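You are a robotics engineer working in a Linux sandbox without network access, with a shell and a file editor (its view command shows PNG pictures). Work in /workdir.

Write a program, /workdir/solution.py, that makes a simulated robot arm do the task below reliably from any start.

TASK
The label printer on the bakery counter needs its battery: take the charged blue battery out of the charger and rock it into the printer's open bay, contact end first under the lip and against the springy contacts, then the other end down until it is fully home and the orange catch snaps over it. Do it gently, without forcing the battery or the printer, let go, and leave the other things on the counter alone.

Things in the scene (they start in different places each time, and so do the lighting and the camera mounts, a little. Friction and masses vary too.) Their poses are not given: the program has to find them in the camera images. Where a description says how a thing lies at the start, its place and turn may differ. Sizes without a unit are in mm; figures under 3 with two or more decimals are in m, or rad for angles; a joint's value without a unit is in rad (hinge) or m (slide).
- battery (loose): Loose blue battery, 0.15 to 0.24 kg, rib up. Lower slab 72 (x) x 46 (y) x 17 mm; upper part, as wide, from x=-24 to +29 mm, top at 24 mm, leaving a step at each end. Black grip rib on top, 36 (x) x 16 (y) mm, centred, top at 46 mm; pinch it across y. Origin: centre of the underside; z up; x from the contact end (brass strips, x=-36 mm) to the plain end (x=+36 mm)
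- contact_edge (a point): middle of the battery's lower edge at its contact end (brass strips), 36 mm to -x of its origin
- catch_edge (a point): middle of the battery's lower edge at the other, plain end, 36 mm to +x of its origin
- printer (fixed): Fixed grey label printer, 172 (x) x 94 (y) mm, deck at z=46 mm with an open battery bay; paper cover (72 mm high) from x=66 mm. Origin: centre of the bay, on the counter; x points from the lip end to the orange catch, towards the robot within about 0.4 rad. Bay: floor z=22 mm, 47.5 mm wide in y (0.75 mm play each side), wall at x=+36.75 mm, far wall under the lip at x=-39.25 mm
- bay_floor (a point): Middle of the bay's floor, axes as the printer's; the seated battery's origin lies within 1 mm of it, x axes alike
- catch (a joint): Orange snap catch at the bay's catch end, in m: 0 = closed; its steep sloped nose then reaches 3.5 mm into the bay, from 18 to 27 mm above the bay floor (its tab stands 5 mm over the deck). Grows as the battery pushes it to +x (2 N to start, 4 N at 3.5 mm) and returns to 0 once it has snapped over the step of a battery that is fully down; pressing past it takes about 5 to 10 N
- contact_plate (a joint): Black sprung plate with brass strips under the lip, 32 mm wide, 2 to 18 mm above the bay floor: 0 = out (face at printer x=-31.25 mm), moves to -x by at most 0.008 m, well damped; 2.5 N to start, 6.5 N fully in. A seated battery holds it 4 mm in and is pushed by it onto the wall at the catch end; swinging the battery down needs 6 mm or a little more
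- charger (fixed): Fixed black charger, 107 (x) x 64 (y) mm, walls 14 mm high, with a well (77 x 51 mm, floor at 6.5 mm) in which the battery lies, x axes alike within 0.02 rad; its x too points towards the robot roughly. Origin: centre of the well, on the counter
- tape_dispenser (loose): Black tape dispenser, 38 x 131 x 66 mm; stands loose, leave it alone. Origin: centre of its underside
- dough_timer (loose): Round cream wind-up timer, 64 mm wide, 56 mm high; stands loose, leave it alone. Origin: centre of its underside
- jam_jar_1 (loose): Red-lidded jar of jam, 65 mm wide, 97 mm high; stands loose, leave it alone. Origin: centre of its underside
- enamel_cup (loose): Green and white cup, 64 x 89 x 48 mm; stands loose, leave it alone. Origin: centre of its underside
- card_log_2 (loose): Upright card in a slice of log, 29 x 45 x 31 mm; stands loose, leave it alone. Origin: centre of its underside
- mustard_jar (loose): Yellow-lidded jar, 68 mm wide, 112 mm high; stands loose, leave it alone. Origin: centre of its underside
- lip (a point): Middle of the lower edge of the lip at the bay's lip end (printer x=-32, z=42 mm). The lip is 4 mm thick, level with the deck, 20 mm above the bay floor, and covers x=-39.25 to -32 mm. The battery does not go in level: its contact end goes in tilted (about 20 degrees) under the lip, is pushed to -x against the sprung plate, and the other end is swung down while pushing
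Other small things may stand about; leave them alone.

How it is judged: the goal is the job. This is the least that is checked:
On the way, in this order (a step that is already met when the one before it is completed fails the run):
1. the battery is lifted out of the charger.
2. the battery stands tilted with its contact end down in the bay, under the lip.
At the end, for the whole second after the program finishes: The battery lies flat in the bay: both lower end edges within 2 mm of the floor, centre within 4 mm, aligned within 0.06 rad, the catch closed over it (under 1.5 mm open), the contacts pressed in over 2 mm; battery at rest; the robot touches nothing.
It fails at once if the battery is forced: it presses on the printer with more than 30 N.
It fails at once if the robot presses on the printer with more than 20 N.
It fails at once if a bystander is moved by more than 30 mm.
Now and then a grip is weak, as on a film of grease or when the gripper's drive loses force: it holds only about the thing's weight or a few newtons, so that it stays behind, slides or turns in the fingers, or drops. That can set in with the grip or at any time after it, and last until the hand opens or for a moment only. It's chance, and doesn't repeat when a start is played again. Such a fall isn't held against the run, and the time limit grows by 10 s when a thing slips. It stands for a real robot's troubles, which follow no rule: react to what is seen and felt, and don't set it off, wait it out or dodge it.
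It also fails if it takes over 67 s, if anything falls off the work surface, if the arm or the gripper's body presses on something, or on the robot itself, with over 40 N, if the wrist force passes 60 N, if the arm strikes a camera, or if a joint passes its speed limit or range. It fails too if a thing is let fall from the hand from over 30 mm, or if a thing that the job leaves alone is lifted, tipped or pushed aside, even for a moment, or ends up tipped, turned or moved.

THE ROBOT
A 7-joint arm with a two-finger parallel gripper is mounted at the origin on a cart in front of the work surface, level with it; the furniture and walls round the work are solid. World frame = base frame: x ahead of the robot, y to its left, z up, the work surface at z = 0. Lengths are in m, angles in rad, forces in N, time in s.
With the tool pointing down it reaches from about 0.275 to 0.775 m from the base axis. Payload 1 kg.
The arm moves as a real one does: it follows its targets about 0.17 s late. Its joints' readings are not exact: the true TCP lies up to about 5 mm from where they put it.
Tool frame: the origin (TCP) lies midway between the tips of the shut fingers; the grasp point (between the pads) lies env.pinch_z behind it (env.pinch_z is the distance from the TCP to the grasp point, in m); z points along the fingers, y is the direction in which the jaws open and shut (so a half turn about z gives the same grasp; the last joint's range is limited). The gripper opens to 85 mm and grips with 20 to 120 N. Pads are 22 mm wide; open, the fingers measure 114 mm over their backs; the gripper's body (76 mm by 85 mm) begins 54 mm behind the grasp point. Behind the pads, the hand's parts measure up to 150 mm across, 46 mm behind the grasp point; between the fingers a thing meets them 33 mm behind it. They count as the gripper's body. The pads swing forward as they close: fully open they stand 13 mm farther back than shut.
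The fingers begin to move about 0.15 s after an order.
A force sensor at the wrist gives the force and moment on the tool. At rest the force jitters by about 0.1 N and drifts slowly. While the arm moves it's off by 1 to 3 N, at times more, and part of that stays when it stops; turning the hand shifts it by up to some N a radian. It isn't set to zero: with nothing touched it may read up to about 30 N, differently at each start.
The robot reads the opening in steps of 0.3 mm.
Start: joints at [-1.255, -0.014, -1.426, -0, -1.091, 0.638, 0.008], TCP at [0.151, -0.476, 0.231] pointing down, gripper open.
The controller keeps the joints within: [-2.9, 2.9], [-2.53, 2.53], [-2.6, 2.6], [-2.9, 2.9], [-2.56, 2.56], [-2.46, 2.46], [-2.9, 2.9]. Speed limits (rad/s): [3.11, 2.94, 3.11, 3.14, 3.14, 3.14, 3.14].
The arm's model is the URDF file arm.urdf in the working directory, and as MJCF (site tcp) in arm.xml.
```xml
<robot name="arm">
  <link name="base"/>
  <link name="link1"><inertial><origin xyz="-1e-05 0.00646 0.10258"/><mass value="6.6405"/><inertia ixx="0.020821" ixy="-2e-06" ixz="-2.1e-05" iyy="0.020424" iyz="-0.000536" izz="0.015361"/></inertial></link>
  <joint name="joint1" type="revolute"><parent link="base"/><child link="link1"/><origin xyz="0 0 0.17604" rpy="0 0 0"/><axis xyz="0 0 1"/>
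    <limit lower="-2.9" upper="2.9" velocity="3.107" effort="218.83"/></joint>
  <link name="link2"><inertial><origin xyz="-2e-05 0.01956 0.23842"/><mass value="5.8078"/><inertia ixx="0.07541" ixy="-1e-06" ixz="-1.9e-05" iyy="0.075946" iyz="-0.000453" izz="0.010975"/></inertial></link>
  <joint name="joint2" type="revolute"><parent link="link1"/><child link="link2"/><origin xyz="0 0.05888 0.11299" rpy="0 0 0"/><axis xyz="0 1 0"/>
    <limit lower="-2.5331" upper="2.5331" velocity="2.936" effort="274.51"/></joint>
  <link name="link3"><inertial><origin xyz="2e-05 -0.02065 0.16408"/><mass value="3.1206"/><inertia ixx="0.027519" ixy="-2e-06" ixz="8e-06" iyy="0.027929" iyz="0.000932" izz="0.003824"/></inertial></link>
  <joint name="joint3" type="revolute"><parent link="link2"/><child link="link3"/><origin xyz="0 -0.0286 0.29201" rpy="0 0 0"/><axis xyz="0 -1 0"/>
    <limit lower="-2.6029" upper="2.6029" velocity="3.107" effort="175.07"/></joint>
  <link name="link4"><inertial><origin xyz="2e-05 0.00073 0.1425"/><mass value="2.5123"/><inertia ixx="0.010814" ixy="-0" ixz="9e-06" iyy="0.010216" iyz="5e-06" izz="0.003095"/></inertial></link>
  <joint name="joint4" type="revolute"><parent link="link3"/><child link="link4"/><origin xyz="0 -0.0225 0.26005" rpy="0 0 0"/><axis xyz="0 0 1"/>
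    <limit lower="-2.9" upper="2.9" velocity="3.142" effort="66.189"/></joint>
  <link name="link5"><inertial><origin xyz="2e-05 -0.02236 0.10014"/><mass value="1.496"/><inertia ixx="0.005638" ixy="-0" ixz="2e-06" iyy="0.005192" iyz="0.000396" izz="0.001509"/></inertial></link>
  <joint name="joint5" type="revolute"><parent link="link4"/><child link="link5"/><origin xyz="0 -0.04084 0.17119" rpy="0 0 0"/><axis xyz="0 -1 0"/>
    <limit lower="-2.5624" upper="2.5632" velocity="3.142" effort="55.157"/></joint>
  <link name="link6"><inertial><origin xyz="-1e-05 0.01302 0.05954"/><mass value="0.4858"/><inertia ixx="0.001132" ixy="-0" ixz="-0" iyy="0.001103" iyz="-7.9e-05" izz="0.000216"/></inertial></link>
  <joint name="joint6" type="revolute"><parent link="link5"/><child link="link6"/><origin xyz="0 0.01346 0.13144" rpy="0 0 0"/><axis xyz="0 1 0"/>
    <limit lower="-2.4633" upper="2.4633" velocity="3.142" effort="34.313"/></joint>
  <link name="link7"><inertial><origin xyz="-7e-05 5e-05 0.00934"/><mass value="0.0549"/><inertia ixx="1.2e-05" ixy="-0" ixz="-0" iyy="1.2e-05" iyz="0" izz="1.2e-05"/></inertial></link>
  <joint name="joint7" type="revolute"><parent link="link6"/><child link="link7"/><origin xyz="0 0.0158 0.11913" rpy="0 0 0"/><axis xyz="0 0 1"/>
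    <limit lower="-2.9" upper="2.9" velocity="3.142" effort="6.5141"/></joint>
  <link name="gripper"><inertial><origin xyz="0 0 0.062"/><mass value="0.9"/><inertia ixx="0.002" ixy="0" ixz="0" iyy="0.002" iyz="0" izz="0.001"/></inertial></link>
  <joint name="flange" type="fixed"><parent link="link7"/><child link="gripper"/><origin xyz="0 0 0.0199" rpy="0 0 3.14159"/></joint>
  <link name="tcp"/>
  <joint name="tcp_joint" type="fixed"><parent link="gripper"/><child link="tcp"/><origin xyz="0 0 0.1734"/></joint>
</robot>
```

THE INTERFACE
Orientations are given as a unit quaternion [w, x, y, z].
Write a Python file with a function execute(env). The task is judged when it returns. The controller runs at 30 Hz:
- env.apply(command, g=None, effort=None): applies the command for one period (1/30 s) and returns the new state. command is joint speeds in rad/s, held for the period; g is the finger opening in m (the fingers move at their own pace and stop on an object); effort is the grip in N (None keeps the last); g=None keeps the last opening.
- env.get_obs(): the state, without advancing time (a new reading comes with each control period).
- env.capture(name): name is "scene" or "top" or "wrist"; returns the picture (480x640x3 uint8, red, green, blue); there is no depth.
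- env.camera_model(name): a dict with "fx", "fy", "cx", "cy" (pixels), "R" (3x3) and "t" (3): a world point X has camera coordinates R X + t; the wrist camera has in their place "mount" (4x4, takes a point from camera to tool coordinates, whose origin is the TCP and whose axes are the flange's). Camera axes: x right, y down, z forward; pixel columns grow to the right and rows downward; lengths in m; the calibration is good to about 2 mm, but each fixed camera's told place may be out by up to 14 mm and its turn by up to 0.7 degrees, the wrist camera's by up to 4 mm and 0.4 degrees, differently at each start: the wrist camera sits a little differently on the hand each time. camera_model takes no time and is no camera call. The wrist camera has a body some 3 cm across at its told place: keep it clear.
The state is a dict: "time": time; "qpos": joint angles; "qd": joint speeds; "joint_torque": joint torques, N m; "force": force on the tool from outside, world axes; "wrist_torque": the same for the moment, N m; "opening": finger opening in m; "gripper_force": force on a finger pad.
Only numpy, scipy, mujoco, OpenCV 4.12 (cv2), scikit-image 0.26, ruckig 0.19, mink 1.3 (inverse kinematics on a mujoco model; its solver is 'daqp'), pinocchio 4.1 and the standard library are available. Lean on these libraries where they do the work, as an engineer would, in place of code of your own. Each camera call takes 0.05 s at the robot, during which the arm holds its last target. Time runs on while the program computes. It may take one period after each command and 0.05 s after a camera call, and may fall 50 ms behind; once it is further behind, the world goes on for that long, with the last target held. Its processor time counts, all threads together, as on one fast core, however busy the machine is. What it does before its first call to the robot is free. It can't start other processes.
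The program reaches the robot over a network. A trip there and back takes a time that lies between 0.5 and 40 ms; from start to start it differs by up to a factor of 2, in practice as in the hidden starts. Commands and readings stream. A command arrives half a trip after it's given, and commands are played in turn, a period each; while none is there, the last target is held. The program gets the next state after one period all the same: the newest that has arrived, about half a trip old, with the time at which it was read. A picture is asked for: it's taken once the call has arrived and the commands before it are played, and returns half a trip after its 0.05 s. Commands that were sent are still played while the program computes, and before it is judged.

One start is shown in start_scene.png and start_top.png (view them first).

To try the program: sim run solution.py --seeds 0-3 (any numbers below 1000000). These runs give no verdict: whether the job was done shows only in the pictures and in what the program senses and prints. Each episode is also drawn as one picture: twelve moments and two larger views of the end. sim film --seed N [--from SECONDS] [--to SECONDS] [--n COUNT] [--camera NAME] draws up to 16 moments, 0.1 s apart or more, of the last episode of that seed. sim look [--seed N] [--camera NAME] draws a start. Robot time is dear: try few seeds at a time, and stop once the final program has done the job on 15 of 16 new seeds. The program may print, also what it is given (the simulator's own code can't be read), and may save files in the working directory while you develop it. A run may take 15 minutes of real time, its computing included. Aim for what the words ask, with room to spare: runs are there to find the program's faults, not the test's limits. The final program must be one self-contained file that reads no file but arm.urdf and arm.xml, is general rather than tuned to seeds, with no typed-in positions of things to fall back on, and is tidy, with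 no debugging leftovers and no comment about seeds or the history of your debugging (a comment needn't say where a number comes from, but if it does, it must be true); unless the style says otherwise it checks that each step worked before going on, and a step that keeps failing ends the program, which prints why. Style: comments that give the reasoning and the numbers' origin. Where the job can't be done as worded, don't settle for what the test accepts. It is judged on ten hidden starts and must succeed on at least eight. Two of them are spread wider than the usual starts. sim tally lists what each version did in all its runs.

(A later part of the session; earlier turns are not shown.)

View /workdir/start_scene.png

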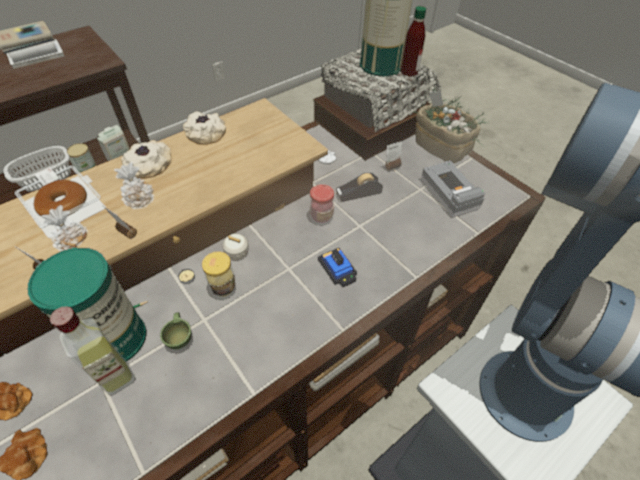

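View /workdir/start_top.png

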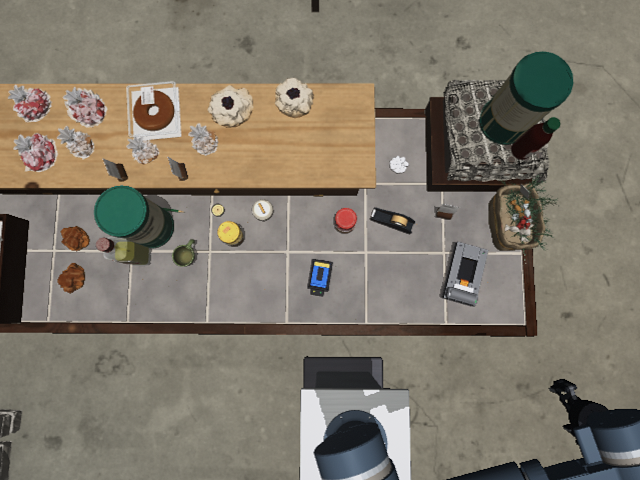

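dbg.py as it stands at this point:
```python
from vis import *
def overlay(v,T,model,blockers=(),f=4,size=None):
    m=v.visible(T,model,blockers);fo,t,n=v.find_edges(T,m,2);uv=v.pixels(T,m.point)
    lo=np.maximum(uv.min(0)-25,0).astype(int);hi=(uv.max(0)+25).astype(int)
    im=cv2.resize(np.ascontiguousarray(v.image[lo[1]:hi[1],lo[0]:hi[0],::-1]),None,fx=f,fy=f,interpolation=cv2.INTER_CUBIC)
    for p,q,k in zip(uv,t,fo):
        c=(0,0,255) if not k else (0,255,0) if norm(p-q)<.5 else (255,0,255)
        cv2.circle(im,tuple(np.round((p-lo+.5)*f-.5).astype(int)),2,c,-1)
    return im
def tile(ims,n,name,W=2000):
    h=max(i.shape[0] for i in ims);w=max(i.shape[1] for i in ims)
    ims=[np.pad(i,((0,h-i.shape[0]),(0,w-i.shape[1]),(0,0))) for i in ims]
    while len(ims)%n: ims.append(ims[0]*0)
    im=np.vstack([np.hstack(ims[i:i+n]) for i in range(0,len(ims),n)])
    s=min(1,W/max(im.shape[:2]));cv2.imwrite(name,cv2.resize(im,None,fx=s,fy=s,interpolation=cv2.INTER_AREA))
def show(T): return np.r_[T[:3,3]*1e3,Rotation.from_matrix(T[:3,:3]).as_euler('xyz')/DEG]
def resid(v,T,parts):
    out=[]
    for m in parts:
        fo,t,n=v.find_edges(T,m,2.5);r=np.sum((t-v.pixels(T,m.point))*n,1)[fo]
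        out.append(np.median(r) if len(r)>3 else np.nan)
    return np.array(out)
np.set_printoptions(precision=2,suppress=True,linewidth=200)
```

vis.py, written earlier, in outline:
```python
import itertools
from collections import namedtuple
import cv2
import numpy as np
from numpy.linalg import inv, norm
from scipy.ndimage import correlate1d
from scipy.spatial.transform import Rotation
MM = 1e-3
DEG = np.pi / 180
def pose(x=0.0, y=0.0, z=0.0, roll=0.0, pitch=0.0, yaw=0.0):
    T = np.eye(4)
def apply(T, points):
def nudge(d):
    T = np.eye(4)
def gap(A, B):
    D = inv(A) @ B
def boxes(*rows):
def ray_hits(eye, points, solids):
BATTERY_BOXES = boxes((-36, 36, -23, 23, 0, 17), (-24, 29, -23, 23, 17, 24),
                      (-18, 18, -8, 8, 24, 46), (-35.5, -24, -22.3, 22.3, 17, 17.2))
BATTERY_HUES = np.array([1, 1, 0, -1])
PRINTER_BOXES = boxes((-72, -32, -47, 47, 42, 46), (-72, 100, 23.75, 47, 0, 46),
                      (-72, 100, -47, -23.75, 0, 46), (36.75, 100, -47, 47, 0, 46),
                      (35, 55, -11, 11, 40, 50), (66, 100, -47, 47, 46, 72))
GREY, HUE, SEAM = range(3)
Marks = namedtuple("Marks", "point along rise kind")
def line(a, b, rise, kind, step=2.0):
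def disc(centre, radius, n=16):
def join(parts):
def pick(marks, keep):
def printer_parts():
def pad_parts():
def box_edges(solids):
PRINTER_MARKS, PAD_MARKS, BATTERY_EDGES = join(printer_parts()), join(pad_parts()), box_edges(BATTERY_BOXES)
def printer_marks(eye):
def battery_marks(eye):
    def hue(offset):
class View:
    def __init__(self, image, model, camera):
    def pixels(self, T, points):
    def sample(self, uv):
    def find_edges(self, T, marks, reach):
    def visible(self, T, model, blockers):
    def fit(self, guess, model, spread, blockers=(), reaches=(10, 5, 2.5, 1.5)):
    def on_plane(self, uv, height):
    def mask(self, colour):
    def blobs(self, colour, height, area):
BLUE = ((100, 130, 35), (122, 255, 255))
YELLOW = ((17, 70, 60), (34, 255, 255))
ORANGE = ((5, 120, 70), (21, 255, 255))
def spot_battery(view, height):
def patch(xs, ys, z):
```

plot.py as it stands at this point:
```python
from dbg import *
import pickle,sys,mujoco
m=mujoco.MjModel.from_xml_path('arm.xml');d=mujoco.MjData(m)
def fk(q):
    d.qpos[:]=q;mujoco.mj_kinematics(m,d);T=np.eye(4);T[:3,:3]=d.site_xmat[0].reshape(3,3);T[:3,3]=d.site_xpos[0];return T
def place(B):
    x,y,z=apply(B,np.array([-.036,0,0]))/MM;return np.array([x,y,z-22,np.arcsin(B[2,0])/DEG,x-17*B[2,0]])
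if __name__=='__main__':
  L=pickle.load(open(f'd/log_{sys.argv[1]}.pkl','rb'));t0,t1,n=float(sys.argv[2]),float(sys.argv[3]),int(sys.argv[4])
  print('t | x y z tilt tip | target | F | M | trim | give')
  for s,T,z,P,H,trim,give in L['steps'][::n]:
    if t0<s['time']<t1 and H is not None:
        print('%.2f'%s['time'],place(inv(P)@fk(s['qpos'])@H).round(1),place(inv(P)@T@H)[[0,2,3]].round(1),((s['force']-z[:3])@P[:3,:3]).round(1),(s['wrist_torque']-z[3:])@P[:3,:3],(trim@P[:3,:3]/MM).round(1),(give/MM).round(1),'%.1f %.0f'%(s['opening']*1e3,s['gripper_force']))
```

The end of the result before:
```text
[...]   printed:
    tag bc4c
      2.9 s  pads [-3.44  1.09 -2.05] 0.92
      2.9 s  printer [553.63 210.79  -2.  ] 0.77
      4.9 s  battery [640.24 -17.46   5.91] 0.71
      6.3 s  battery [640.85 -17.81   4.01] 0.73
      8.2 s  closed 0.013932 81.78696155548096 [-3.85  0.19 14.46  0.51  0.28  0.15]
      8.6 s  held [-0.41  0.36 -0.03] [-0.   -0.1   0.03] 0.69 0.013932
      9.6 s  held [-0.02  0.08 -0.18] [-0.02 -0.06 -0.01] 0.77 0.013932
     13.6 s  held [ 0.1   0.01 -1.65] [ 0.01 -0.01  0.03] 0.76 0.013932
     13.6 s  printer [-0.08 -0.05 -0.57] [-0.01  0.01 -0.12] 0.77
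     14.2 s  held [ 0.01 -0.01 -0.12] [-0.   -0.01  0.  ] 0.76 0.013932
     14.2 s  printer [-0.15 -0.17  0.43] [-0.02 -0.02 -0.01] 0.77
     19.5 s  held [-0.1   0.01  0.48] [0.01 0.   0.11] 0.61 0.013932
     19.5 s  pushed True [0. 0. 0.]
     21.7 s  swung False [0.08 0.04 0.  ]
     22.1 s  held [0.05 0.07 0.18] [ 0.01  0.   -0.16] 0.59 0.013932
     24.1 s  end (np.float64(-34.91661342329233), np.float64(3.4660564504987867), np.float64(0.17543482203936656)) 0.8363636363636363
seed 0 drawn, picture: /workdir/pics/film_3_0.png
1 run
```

```bash
cd /workdir; python plot.py bc4c 6.8 9.6 3;  python plot.py bc4c 14 23 3; cat > ov.py <<'E'
from dbg import *
import vis,pickle,sys
L=pickle.load(open(f'd/log_{sys.argv[1]}.pkl','rb'));ims=[]
for f in L['fits']:
    if f['model'].startswith('<'): continue
    if len(sys.argv)>2 and not float(sys.argv[2])<f['t']<float(sys.argv[3]): continue
    v=View(L['imgs'][f['img']],L['lens'],f['cam']);im=overlay(v,f['T'],getattr(vis,f['model']),f['blockers'],f=3)
    cv2.putText(im,'%.1f %.2f'%(f['t'],f['share']),(5,25),0,1,(0,255,255),2);ims.append(im)
tile(ims,4,'m0.png')
E
python ov.py bc4c
```

View /workdir/m0.png

View /workdir/pics/film_3_0.png

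```text
t | x y z tilt tip | target | F | M | trim | give
8.23 [-188.6  148.6  -15.9   -0.2 -188.6] [-187.7  -16.4   -0. ] [ 3.4  1.3 16.2] [-0.43 -0.38  0.14] [ 0.9  0.7 -1.3] [0. 0. 0.] 13.9 82
8.33 [-188.6  148.6  -15.9   -0.2 -188.5] [-187.7  -16.4   -0. ] [ 4.5  2.1 20.2] [-0.5  -0.48  0.18] [ 1.1  0.7 -1.3] [0. 0. 0.] 13.9 82
8.43 [-188.6  148.6  -15.9   -0.2 -188.5] [-187.7  -16.4   -0. ] [ 5.5  2.5 23.7] [-0.57 -0.54  0.19] [ 1.3  0.7 -1.4] [0. 0. 0.] 13.9 83
8.59 [-188.6  148.6  -15.9   -0.2 -188.5] [-187.7  -16.4   -0. ] [ 6.3  2.7 27.6] [-0.64 -0.57  0.22] [ 1.4  0.7 -1.5] [0. 0. 0.] 13.9 83
8.69 [-189.1  148.5  -16.    -0.1 -189.1] [-188.2  -15.8    0.1] [ 7.2  3.1 30.1] [-0.67 -0.65  0.24] [ 1.6  0.7 -1.6] [0. 0. 0.] 13.9 84
8.79 [-189.1  148.5  -16.    -0.1 -189.1] [-188.2  -11.7    0.1] [ 6.9  3.  29.5] [-0.67 -0.65  0.24] [ 1.5  0.6 -1.5] [0. 0. 0.] 13.9 84
8.89 [-189.1  148.5  -15.8   -0.1 -189.1] [-188.2   -5.8    0.1] [-0.1 -1.2  3.6] [-0.36 -0.04  0.02] [ 1.1  0.4 -1.1] [0. 0. 0.] 13.9 80
8.99 [-187.7  148.7  -14.9    0.  -187.7] [-188.2   -0.     0.1] [-0.5  0.4 -1.3] [ 0.06 -0.01 -0.  ] [ 0.8  0.3 -0.8] [0. 0. 0.] 13.9 79
9.09 [-185.9  148.7  -10.7    0.1 -186. ] [-188.2    3.2    0.1] [-2.3 -2.8 -2.5] [-0.65  0.51 -0.08] [ 0.6  0.2 -0.6] [0. 0. 0.] 13.9 79
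9.19 [-184.7  148.6   -4.4    0.2 -184.7] [-188.2    3.5    0.1] [ 0.2  0.8 -1.3] [ 0.09 -0.08  0.  ] [ 0.3  0.2 -0. ] [0. 0. 0.] 13.9 80
9.29 [-187.2  148.6    1.1    0.  -187.2] [-188.2    3.5    0.1] [-0.6  0.1 -1.4] [ 0.07 -0.   -0.  ] [-0.2  0.1  0.9] [0. 0. 0.] 13.9 79
9.39 [-188.4  148.6    3.6   -0.  -188.3] [-188.2    3.5    0.1] [ 0.1  0.  -1.4] [ 0.07 -0.03 -0.01] [-0.3  0.1  1.2] [0. 0. 0.] 13.9 79
9.49 [-188.7  148.7    4.4    0.  -188.7] [-188.2    3.5    0.1] [-0.1  0.2 -1.7] [ 0.07 -0.03 -0.  ] [-0.3  0.1  1.2] [0. 0. 0.] 13.9 79
t | x y z tilt tip | target | F | M | trim | give
14.09 [-11.3  -0.1  31.8  26.  -18.8] [-12.  33.  26.] [ 0.2 -0.2 -1.1] [-0.32  0.36 -0.04] [ 0.1  0.3 -0.5] [0. 0. 0.] 13.9 80
14.24 [-11.1  -0.1  31.3  25.9 -18.5] [-12.1  33.   26. ] [-0.  -0.1  0. ] [-0.    0.01 -0.01] [-0.1  0.4 -0.2] [0. 0. 0.] 13.9 80
14.34 [-11.1   0.   31.3  26.  -18.5] [-12.5  32.6  26. ] [ 0.1  0.1 -0.1] [-0.  0.  0.] [-0.2  0.4 -0. ] [0. 0. 0.] 13.9 80
14.44 [-11.2  -0.   31.5  26.  -18.7] [-13.1  32.   26. ] [ 0.  -0.1 -0.3] [ 0. -0. -0.] [-0.4  0.4  0.3] [0. 0. 0.] 13.9 80
14.54 [-12.5  -0.2  32.1  26.  -19.9] [-13.7  31.5  26. ] [-0.   0.1 -0.1] [ 0.   -0.01  0.  ] [-0.5  0.4  0.5] [0. 0. 0.] 13.9 80
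14.64 [-13.8  -0.1  32.3  25.9 -21.2] [-14.3  31.   26. ] [-0.2  0.2 -0.4] [ 0.    0.01 -0.  ] [-0.5  0.4  0.5] [0. 0. 0.] 13.9 80
14.74 [-14.7   0.1  32.1  25.9 -22.1] [-14.9  30.5  26. ] [-0.1 -0.  -0.5] [ 0.  0. -0.] [-0.4  0.5  0.4] [0. 0. 0.] 13.9 80
14.84 [-15.3   0.2  31.6  25.9 -22.7] [-15.5  30.   26. ] [ 0.  -0.1 -0.4] [ 0.  0. -0.] [-0.3  0.4  0.2] [0. 0. 0.] 13.9 80
14.94 [-15.8   0.2  31.   26.  -23.2] [-16.2  29.4  26. ] [-0.1  0.1 -0.3] [-0.    0.01  0.  ] [-0.1  0.4  0.1] [0. 0. 0.] 13.9 80
15.04 [-16.3   0.1  30.4  25.9 -23.7] [-16.8  28.9  26. ] [ 0.1 -0.  -0.2] [ 0.  0. -0.] [-0.   0.4 -0.1] [0. 0. 0.] 13.9 80
15.14 [-16.8   0.1  29.8  25.9 -24.2] [-17.4  28.4  26. ] [ 0.3 -0.  -0.1] [-0.   -0.01  0.01] [ 0.1  0.3 -0.2] [0. 0. 0.] 13.9 80
15.24 [-17.3   0.   29.2  26.  -24.7] [-18.   27.9  26. ] [-0.1 -0.2 -0.1] [ 0.  0. -0.] [ 0.2  0.3 -0.3] [0. 0. 0.] 13.9 80
15.34 [-17.8  -0.1  28.6  26.  -25.2] [-18.6  27.4  26. ] [ 0.   0.1 -0.2] [ 0.    0.01 -0.  ] [ 0.2  0.3 -0.4] [0. 0. 0.] 13.9 80
15.44 [-18.4  -0.1  28.   26.  -25.8] [-19.   26.8  26. ] [-0.   0.1 -0.1] [0.   0.01 0.  ] [ 0.2  0.3 -0.4] [0. 0. 0.] 13.9 80
15.54 [-18.8  -0.1  27.4  26.  -26.3] [-19.1  26.   26. ] [-0.   0.2 -0.1] [0.01 0.01 0.  ] [ 0.3  0.3 -0.5] [0. 0. 0.] 13.9 80
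15.64 [-18.9  -0.   26.7  26.  -26.4] [-19.3  25.2  26. ] [-0.5 -0.  -0.3] [ 0.    0.02 -0.  ] [ 0.2  0.4 -0.5] [0. 0. 0.] 13.9 80
15.74 [-19.   -0.   26.1  26.  -26.5] [-19.4  24.4  26. ] [-0.6 -0.3 -0. ] [-0.01  0.02 -0.  ] [ 0.2  0.3 -0.6] [0. 0. 0.] 13.9 80
15.84 [-19.2   0.2  25.5  26.  -26.7] [-19.5  23.6  26. ] [-0.1 -0.3 -0.3] [ 0.    0.01 -0.  ] [ 0.2  0.3 -0.7] [0. 0. 0.] 13.9 80
15.94 [-19.4   0.3  24.9  26.  -26.8] [-19.6  22.8  26. ] [ 0.  -0.5 -0.2] [-0.01 -0.   -0.  ] [ 0.2  0.3 -0.8] [0. 0. 0.] 13.9 80
16.04 [-19.9  -0.   24.1  26.  -27.3] [-19.7  22.   26. ] [-0.3 -0.1 -0. ] [-0.01  0.01 -0.  ] [ 0.2  0.2 -0.9] [0. 0. 0.] 13.9 80
16.14 [-20.4  -0.4  23.4  25.9 -27.8] [-19.8  21.2  26. ] [-0.1 -0.3 -0.1] [-0. -0. -0.] [ 0.3  0.3 -1.1] [0. 0. 0.] 13.9 80
16.24 [-20.9  -0.8  22.8  25.8 -28.3] [-19.9  20.4  26. ] [-0.1 -0.1  0. ] [-0.01  0.    0.  ] [ 0.4  0.4 -1.3] [0. 0. 0.] 13.9 80
16.34 [-21.3  -1.   22.2  25.8 -28.7] [-20.  20.  26.] [-0.2 -0.   0.2] [-0.01  0.    0.  ] [ 0.6  0.5 -1.5] [0. 0. 0.] 13.9 80
16.44 [-20.7  -0.6  20.8  25.8 -28.1] [-20.   19.6  26. ] [ 0.1  0.1 -0.2] [-0. -0.  0.] [ 0.9  0.7 -1.7] [0. 0. 0.] 13.9 80
16.54 [-20.    0.   19.5  25.9 -27.4] [-20.1  18.6  26. ] [-0.2 -0.3 -0.3] [-0.01  0.01 -0.  ] [ 0.9  0.7 -1.7] [0. 0. 0.] 13.9 80
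16.64 [-19.8   0.2  18.5  25.9 -27.2] [-20.3  17.   26. ] [-0.  -0.5 -0.1] [-0.01  0.   -0.01] [ 0.9  0.7 -1.6] [0. 0. 0.] 13.9 80
16.74 [-19.9   0.2  17.2  25.9 -27.4] [-20.5  15.   26. ] [-0.  -0.4 -0.1] [-0.01  0.   -0.01] [ 0.8  0.6 -1.4] [0. 0. 0.] 13.9 80
16.84 [-20.    0.2  15.4  25.9 -27.5] [-20.7  13.   26. ] [-0.5 -0.4 -0.2] [ 0.    0.01 -0.  ] [ 0.8  0.6 -1.2] [0. 0. 0.] 13.9 80
16.94 [-20.2   0.3  13.5  25.9 -27.6] [-20.8  11.   26. ] [-0.4  0.2 -0.4] [ 0.    0.01 -0.01] [ 0.7  0.5 -1. ] [0. 0. 0.] 13.9 80
17.04 [-20.4   0.2  11.7  25.9 -27.8] [-21.    9.1  26. ] [-0.2  0.2  0.4] [0.   0.01 0.  ] [ 0.6  0.5 -0.8] [0. 0. 0.] 13.9 80
17.14 [-20.6   0.2   9.9  26.  -28. ] [-21.2   7.3  26. ] [-0.2 -0.5  0.3] [-0.01  0.01 -0.  ] [ 0.5  0.4 -0.7] [0. 0. 0.] 13.9 80
17.24 [-20.9   0.1   8.3  26.  -28.3] [-21.3   5.9  26. ] [-0.2  0.   0. ] [ 0.    0.01 -0.01] [ 0.5  0.4 -0.6] [0. 0. 0.] 13.9 80
17.34 [-21.    0.1   6.8  26.  -28.5] [-21.4   4.9  26. ] [-0.3  0.1 -0.3] [ 0.    0.01 -0.  ] [ 0.4  0.4 -0.6] [0. 0. 0.] 13.9 80
17.44 [-21.2   0.    5.6  26.  -28.7] [-21.5   4.2  26. ] [-0.3  0.3 -0.4] [ 0.01  0.01 -0.  ] [ 0.4  0.3 -0.6] [0. 0. 0.] 13.9 80
17.54 [-21.3  -0.    4.7  26.  -28.8] [-21.5   4.   26. ] [-0.2  0.3 -0.4] [ 0.02  0.01 -0.  ] [ 0.3  0.3 -0.6] [0. 0. 0.] 13.9 80
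17.64 [-21.5  -0.    4.2  26.  -28.9] [-22.    3.6  26. ] [-0.2  0.2 -0.6] [0.02 0.   0.  ] [ 0.3  0.3 -0.6] [0. 0. 0.] 13.9 80
17.74 [-21.7   0.3   3.6  26.  -29.1] [-22.5   3.1  26. ] [ 0.3  0.2 -0.3] [ 0.01 -0.01 -0.  ] [ 0.3  0.3 -0.6] [0. 0. 0.] 13.9 80
17.84 [-21.9   0.5   2.8  26.  -29.3] [-23.    2.6  26. ] [ 0.1 -0.3 -0.2] [-0.   -0.01  0.  ] [ 0.3  0.2 -0.6] [0. 0. 0.] 13.9 80
17.94 [-22.    0.8   1.8  26.  -29.4] [-23.5   2.1  26. ] [-0.1 -0.3 -0. ] [-0.  0. -0.] [ 0.2  0.1 -0.4] [0. 0. 0.] 13.9 80
18.04 [-22.1   0.9   0.7  26.1 -29.6] [-24.    1.6  26. ] [-0.3 -1.4  0.4] [-0.25 -0.   -0.02] [ 0.1 -0.  -0.2] [0. 0. 0.] 13.9 80
18.14 [-22.5   0.8   0.   26.1 -29.9] [-24.5   1.1  26. ] [ 0.  -0.3 -0. ] [-0.04 -0.01 -0.01] [-0.1 -0.2  0.2] [0. 0. 0.] 13.9 80
18.24 [-23.4   0.5   0.2  26.  -30.8] [-25.    0.6  26. ] [ 3.   0.7 -1. ] [ 0.11 -0.64  0.02] [-0.3 -0.3  0.5] [0. 0. 0.] 13.9 79
18.34 [-24.    0.3   0.6  26.1 -31.4] [-25.7   0.6  26. ] [ 3.1  0.8 -1.1] [ 0.13 -0.71  0.02] [-0.5 -0.4  0.7] [0. 0. 0.] 13.9 79
18.44 [-25.1  -0.2   1.2  26.  -32.5] [-26.4   0.6  26. ] [3.9 0.7 0.7] [ 0.14 -0.83  0.01] [-0.5 -0.4  0.7] [0. 0. 0.] 13.9 79
18.54 [-26.2  -0.5   1.7  26.  -33.6] [-27.1   0.6  26. ] [4.2 0.6 0.9] [ 0.15 -0.94  0.02] [-0.5 -0.4  0.6] [0. 0. 0.] 13.9 79
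18.64 [-26.6  -0.4   1.6  26.  -34.1] [-27.8   0.6  26. ] [ 6.  -0.3  1.3] [-0.02 -1.29  0.03] [-0.5 -0.3  0.3] [0. 0. 0.] 13.9 79
18.74 [-27.1  -0.4   1.5  26.1 -34.5] [-28.5   0.6  26. ] [ 6.8 -0.5  1.4] [-0.09 -1.46  0.01] [-0.5 -0.2  0.1] [0. 0. 0.] 13.9 80
18.84 [-27.5  -0.3   1.3  26.1 -35. ] [-29.2   0.6  26. ] [ 7.4 -0.9  1.2] [-0.13 -1.55  0.02] [-0.5 -0.1 -0. ] [0. 0. 0.] 13.9 80
18.94 [-28.   -0.3   1.1  26.1 -35.5] [-29.9   0.6  26. ] [ 7.3 -1.   1.4] [-0.17 -1.66  0.01] [-0.6 -0.1 -0.2] [0. 0. 0.] 13.9 80
19.04 [-28.5  -0.1   0.9  26.1 -36. ] [-30.6   0.6  26. ] [ 8.  -1.   1.1] [-0.22 -1.77  0.01] [-0.8 -0.  -0.3] [0. 0. 0.] 13.9 80
19.14 [-29.2  -0.    0.6  26.2 -36.7] [-31.    0.6  26. ] [ 7.2 -0.  -1.3] [ 0.01 -1.55  0.03] [-0.9  0.  -0.3] [0. 0. 0.] 13.9 79
19.24 [-29.8   0.1   0.3  26.2 -37.3] [-31.    0.6  26. ] [ 8.1 -1.2 -0.9] [-0.17 -1.68  0.02] [-1.1  0.  -0.3] [0. 0. 0.] 13.9 79
19.34 [-30.1   0.1   0.2  26.2 -37.6] [-31.    0.6  26. ] [ 8.1 -1.1 -1.4] [-0.17 -1.71  0.02] [-1.2 -0.  -0.2] [0. 0. 0.] 13.9 79
19.44 [-30.2   0.1   0.2  26.2 -37.7] [-31.    0.6  26. ] [ 8.5 -1.3 -1.6] [-0.21 -1.77  0.01] [-1.4 -0.  -0.2] [0. 0. 0.] 13.9 79
19.59 [-30.5   0.2   0.5  26.2 -38. ] [-31.1   0.6  25.8] [ 8.5 -1.2 -1.9] [-0.18 -1.79  0.01] [-1.5 -0.1 -0.1] [0. 0. 0.] 13.9 79
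19.69 [-30.5   0.1   0.5  26.2 -38. ] [-31.3   0.6  25.1] [ 8.5 -1.4 -1.8] [-0.21 -1.8   0.01] [-1.7 -0.1  0. ] [0. 0. 0.] 13.9 79
19.79 [-31.7   0.8  -0.1  26.  -39.1] [-31.6   0.6  24.1] [12.5 -1.8  2.8] [-0.37 -2.77  0.05] [-1.7 -0.2  0.1] [ 0. -0.  0.] 13.9 80
19.89 [-31.9   0.9  -0.8  25.3 -39.2] [-31.8   0.6  23.1] [13.4 -1.9  4.2] [-0.43 -2.94  0.05] [-1.6 -0.3  0.2] [ 0. -0.  0.] 13.9 80
19.99 [-32.2   0.9  -0.9  24.4 -39.2] [-32.    0.6  22.1] [11.9 -1.3  1.7] [-0.25 -2.7   0.07] [-1.4 -0.5  0.5] [ 0.1 -0.   0. ] 13.9 80
20.09 [-32.5   0.9  -1.   23.3 -39.3] [-32.3   0.6  21.1] [11.  -0.9 -0.8] [-0.13 -2.54  0.09] [-1.2 -0.6  0.7] [ 0.1 -0.   0. ] 13.9 79
20.19 [-32.8   0.9  -1.1  22.3 -39.3] [-32.6   0.6  20.1] [10.3 -0.2 -2.3] [-0.01 -2.42  0.1 ] [-1.  -0.8  1. ] [ 0.1 -0.   0. ] 13.9 79
20.29 [-33.1   0.9  -1.   21.3 -39.3] [-32.9   0.6  19.1] [ 9.8  0.4 -2.9] [ 0.1  -2.34  0.11] [-0.7 -0.9  1.3] [ 0.1 -0.   0. ] 13.9 79
20.39 [-33.4   0.9  -0.8  20.3 -39.3] [-33.2   0.6  18.1] [ 9.2  0.7 -2.6] [ 0.18 -2.28  0.12] [-0.5 -1.1  1.6] [ 0.1 -0.   0. ] 13.9 79
20.49 [-33.7   0.7  -0.4  19.2 -39.3] [-33.4   0.6  17.1] [ 8.9  0.9 -2.9] [ 0.2  -2.22  0.12] [-0.3 -1.2  1.8] [ 0.1 -0.   0. ] 13.9 79
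20.59 [-34.    0.5  -0.1  18.2 -39.3] [-33.7   0.6  16.1] [ 7.7  0.5 -3.1] [ 0.2  -2.13  0.12] [-0.1 -1.3  2. ] [ 0.1 -0.   0. ] 13.9 79
20.69 [-34.3   0.5   0.   17.2 -39.3] [-34.    0.6  15.1] [ 6.6  0.4 -4.4] [ 0.16 -1.92  0.12] [ 0.1 -1.3  2. ] [ 0.1 -0.   0. ] 13.9 79
20.79 [-34.6   0.5   0.2  16.1 -39.3] [-34.3   0.6  14.1] [ 5.   0.7 -4.2] [ 0.17 -1.68  0.13] [ 0.4 -1.4  2. ] [ 0.1 -0.   0. ] 13.9 79
20.89 [-35.    0.6   0.2  15.1 -39.4] [-34.6   0.6  13.1] [ 3.9  0.8 -5.2] [ 0.16 -1.58  0.16] [ 0.6 -1.4  2. ] [ 0.1 -0.   0. ] 13.9 79
20.99 [-35.1   0.5   0.5  14.  -39.3] [-34.8   0.6  12.1] [ 1.9  1.1 -8.3] [ 0.24 -1.43  0.16] [ 0.8 -1.5  2. ] [ 0.1 -0.   0. ] 13.9 78
21.09 [-34.3   0.4   0.7  13.  -38.1] [-35.1   0.6  11.2] [  0.    1.7 -11.8] [ 0.43 -1.05  0.15] [ 0.9 -1.6  2. ] [ 0.1 -0.   0. ] 13.9 80
21.19 [-34.    0.3   0.9  11.9 -37.5] [-35.3   0.6  10.4] [ -2.6   2.3 -19.2] [ 0.54 -0.8   0.14] [ 0.8 -1.6  1.9] [ 0.1 -0.   0. ] 13.9 79
21.29 [-34.3   0.2   1.1  11.1 -37.6] [-35.3   0.6  10.6] [ -5.1   2.8 -23.2] [ 0.73 -0.46  0.12] [ 0.7 -1.6  1.8] [ 0.1 -0.   0. ] 13.9 79
21.39 [-34.4   0.2   1.1  10.8 -37.6] [-35.1   0.6  11.1] [ -6.1   3.  -24.9] [ 0.71 -0.4   0.09] [ 0.5 -1.6  1.7] [0.1 0.  0. ] 13.9 78
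21.49 [-34.4   0.1   1.1  10.8 -37.6] [-35.    0.6  11.6] [ -5.8   2.9 -24.8] [ 0.7  -0.46  0.1 ] [ 0.4 -1.6  1.6] [0.1 0.  0. ] 13.9 78
21.59 [-34.3   0.2   1.1  10.9 -37.5] [-34.9   0.6  12.1] [ -6.5   1.2 -33.8] [ 0.35 -0.37  0.02] [ 0.2 -1.7  1.5] [0.1 0.  0. ] 13.9 78
21.69 [-34.1   0.1   1.1  11.4 -37.4] [-34.7   0.6  12.6] [ -4.7   1.9 -33.1] [ 0.47 -0.54  0.08] [-0.  -1.7  1.4] [0.1 0.  0. ] 13.9 78
21.79 [-33.9   0.1   1.1  11.9 -37.4] [-34.7   0.6  12.7] [ -2.2   2.3 -30.8] [ 0.64 -0.93  0.07] [-0.2 -1.7  1.4] [0.1 0.  0. ] 13.9 79
21.89 [-33.9   0.1   1.1  12.3 -37.5] [-34.7   0.6  12.7] [ -0.3   3.7 -28.1] [ 0.8  -1.28  0.06] [-0.5 -1.7  1.3] [0.1 0.  0. ] 13.9 79
21.99 [-33.8   0.1   1.1  12.4 -37.5] [-34.7   0.6  12.7] [  0.6   3.6 -27.5] [ 0.78 -1.4   0.04] [-0.7 -1.7  1.2] [0.1 0.  0. ] 13.9 79
22.14 [-33.8   0.2   1.3  12.5 -37.5] [-34.7   0.8  12.7] [  1.    3.5 -26.9] [ 0.78 -1.47  0.03] [-0.9 -1.7  1.2] [0.1 0.  0. ] 13.9 79
22.24 [-33.8   0.2   1.3  12.5 -37.5] [-34.7   0.8  12.7] [  1.8   3.5 -26.3] [ 0.77 -1.56  0.02] [-1.1 -1.7  1.1] [0.1 0.  0. ] 13.9 79
22.34 [-36.1  -2.    3.6  12.2 -39.7] [-34.7   0.8  12.7] [-0.1 -0.4  1. ] [-0.   -0.44  0.14] [-1.2 -1.6  0.9] [0.1 0.  0. ] 24.9 0
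22.44 [-38.7  -4.9   7.2  12.  -42.2] [-34.7   0.8  12.7] [-0.1 -0.5  1.4] [ 0.   -0.43  0.15] [-0.8 -1.   0.1] [0.1 0.  0. ] 39.9 0
22.54 [-39.1  -4.7   7.2  12.1 -42.7] [-34.7   0.8  12.7] [-0.3 -0.3  1.2] [ 0.   -0.43  0.15] [-0.   0.  -1.1] [0.1 0.  0. ] 45.0 0
22.64 [-39.1  -4.1   6.3  12.2 -42.7] [-34.7   0.8  12.7] [-0.2 -0.1  1.4] [ 0.01 -0.43  0.14] [ 0.8  0.9 -2. ] [0.1 0.  0. ] 45.0 0
22.74 [-37.8  -2.6   4.   12.3 -41.4] [-34.7   0.8  12.7] [-0.3 -0.3  1.8] [ 0.01 -0.42  0.15] [ 1.5  1.6 -2. ] [0.1 0.  0. ] 45.0 0
22.84 [-35.5  -0.3   0.4  12.5 -39.2] [-34.7   2.4  12.7] [-0.3 -0.7  1.1] [ 0.   -0.44  0.14] [ 1.4  1.8 -2. ] [0.1 0.  0. ] 45.0 0
22.94 [-33.6   1.6  -1.4  12.8 -37.4] [-34.7   8.4  12.7] [ 0.1 -0.3  1.1] [-0.   -0.43  0.14] [ 1.2  1.4 -1.6] [0.1 0.  0. ] 45.0 0
```

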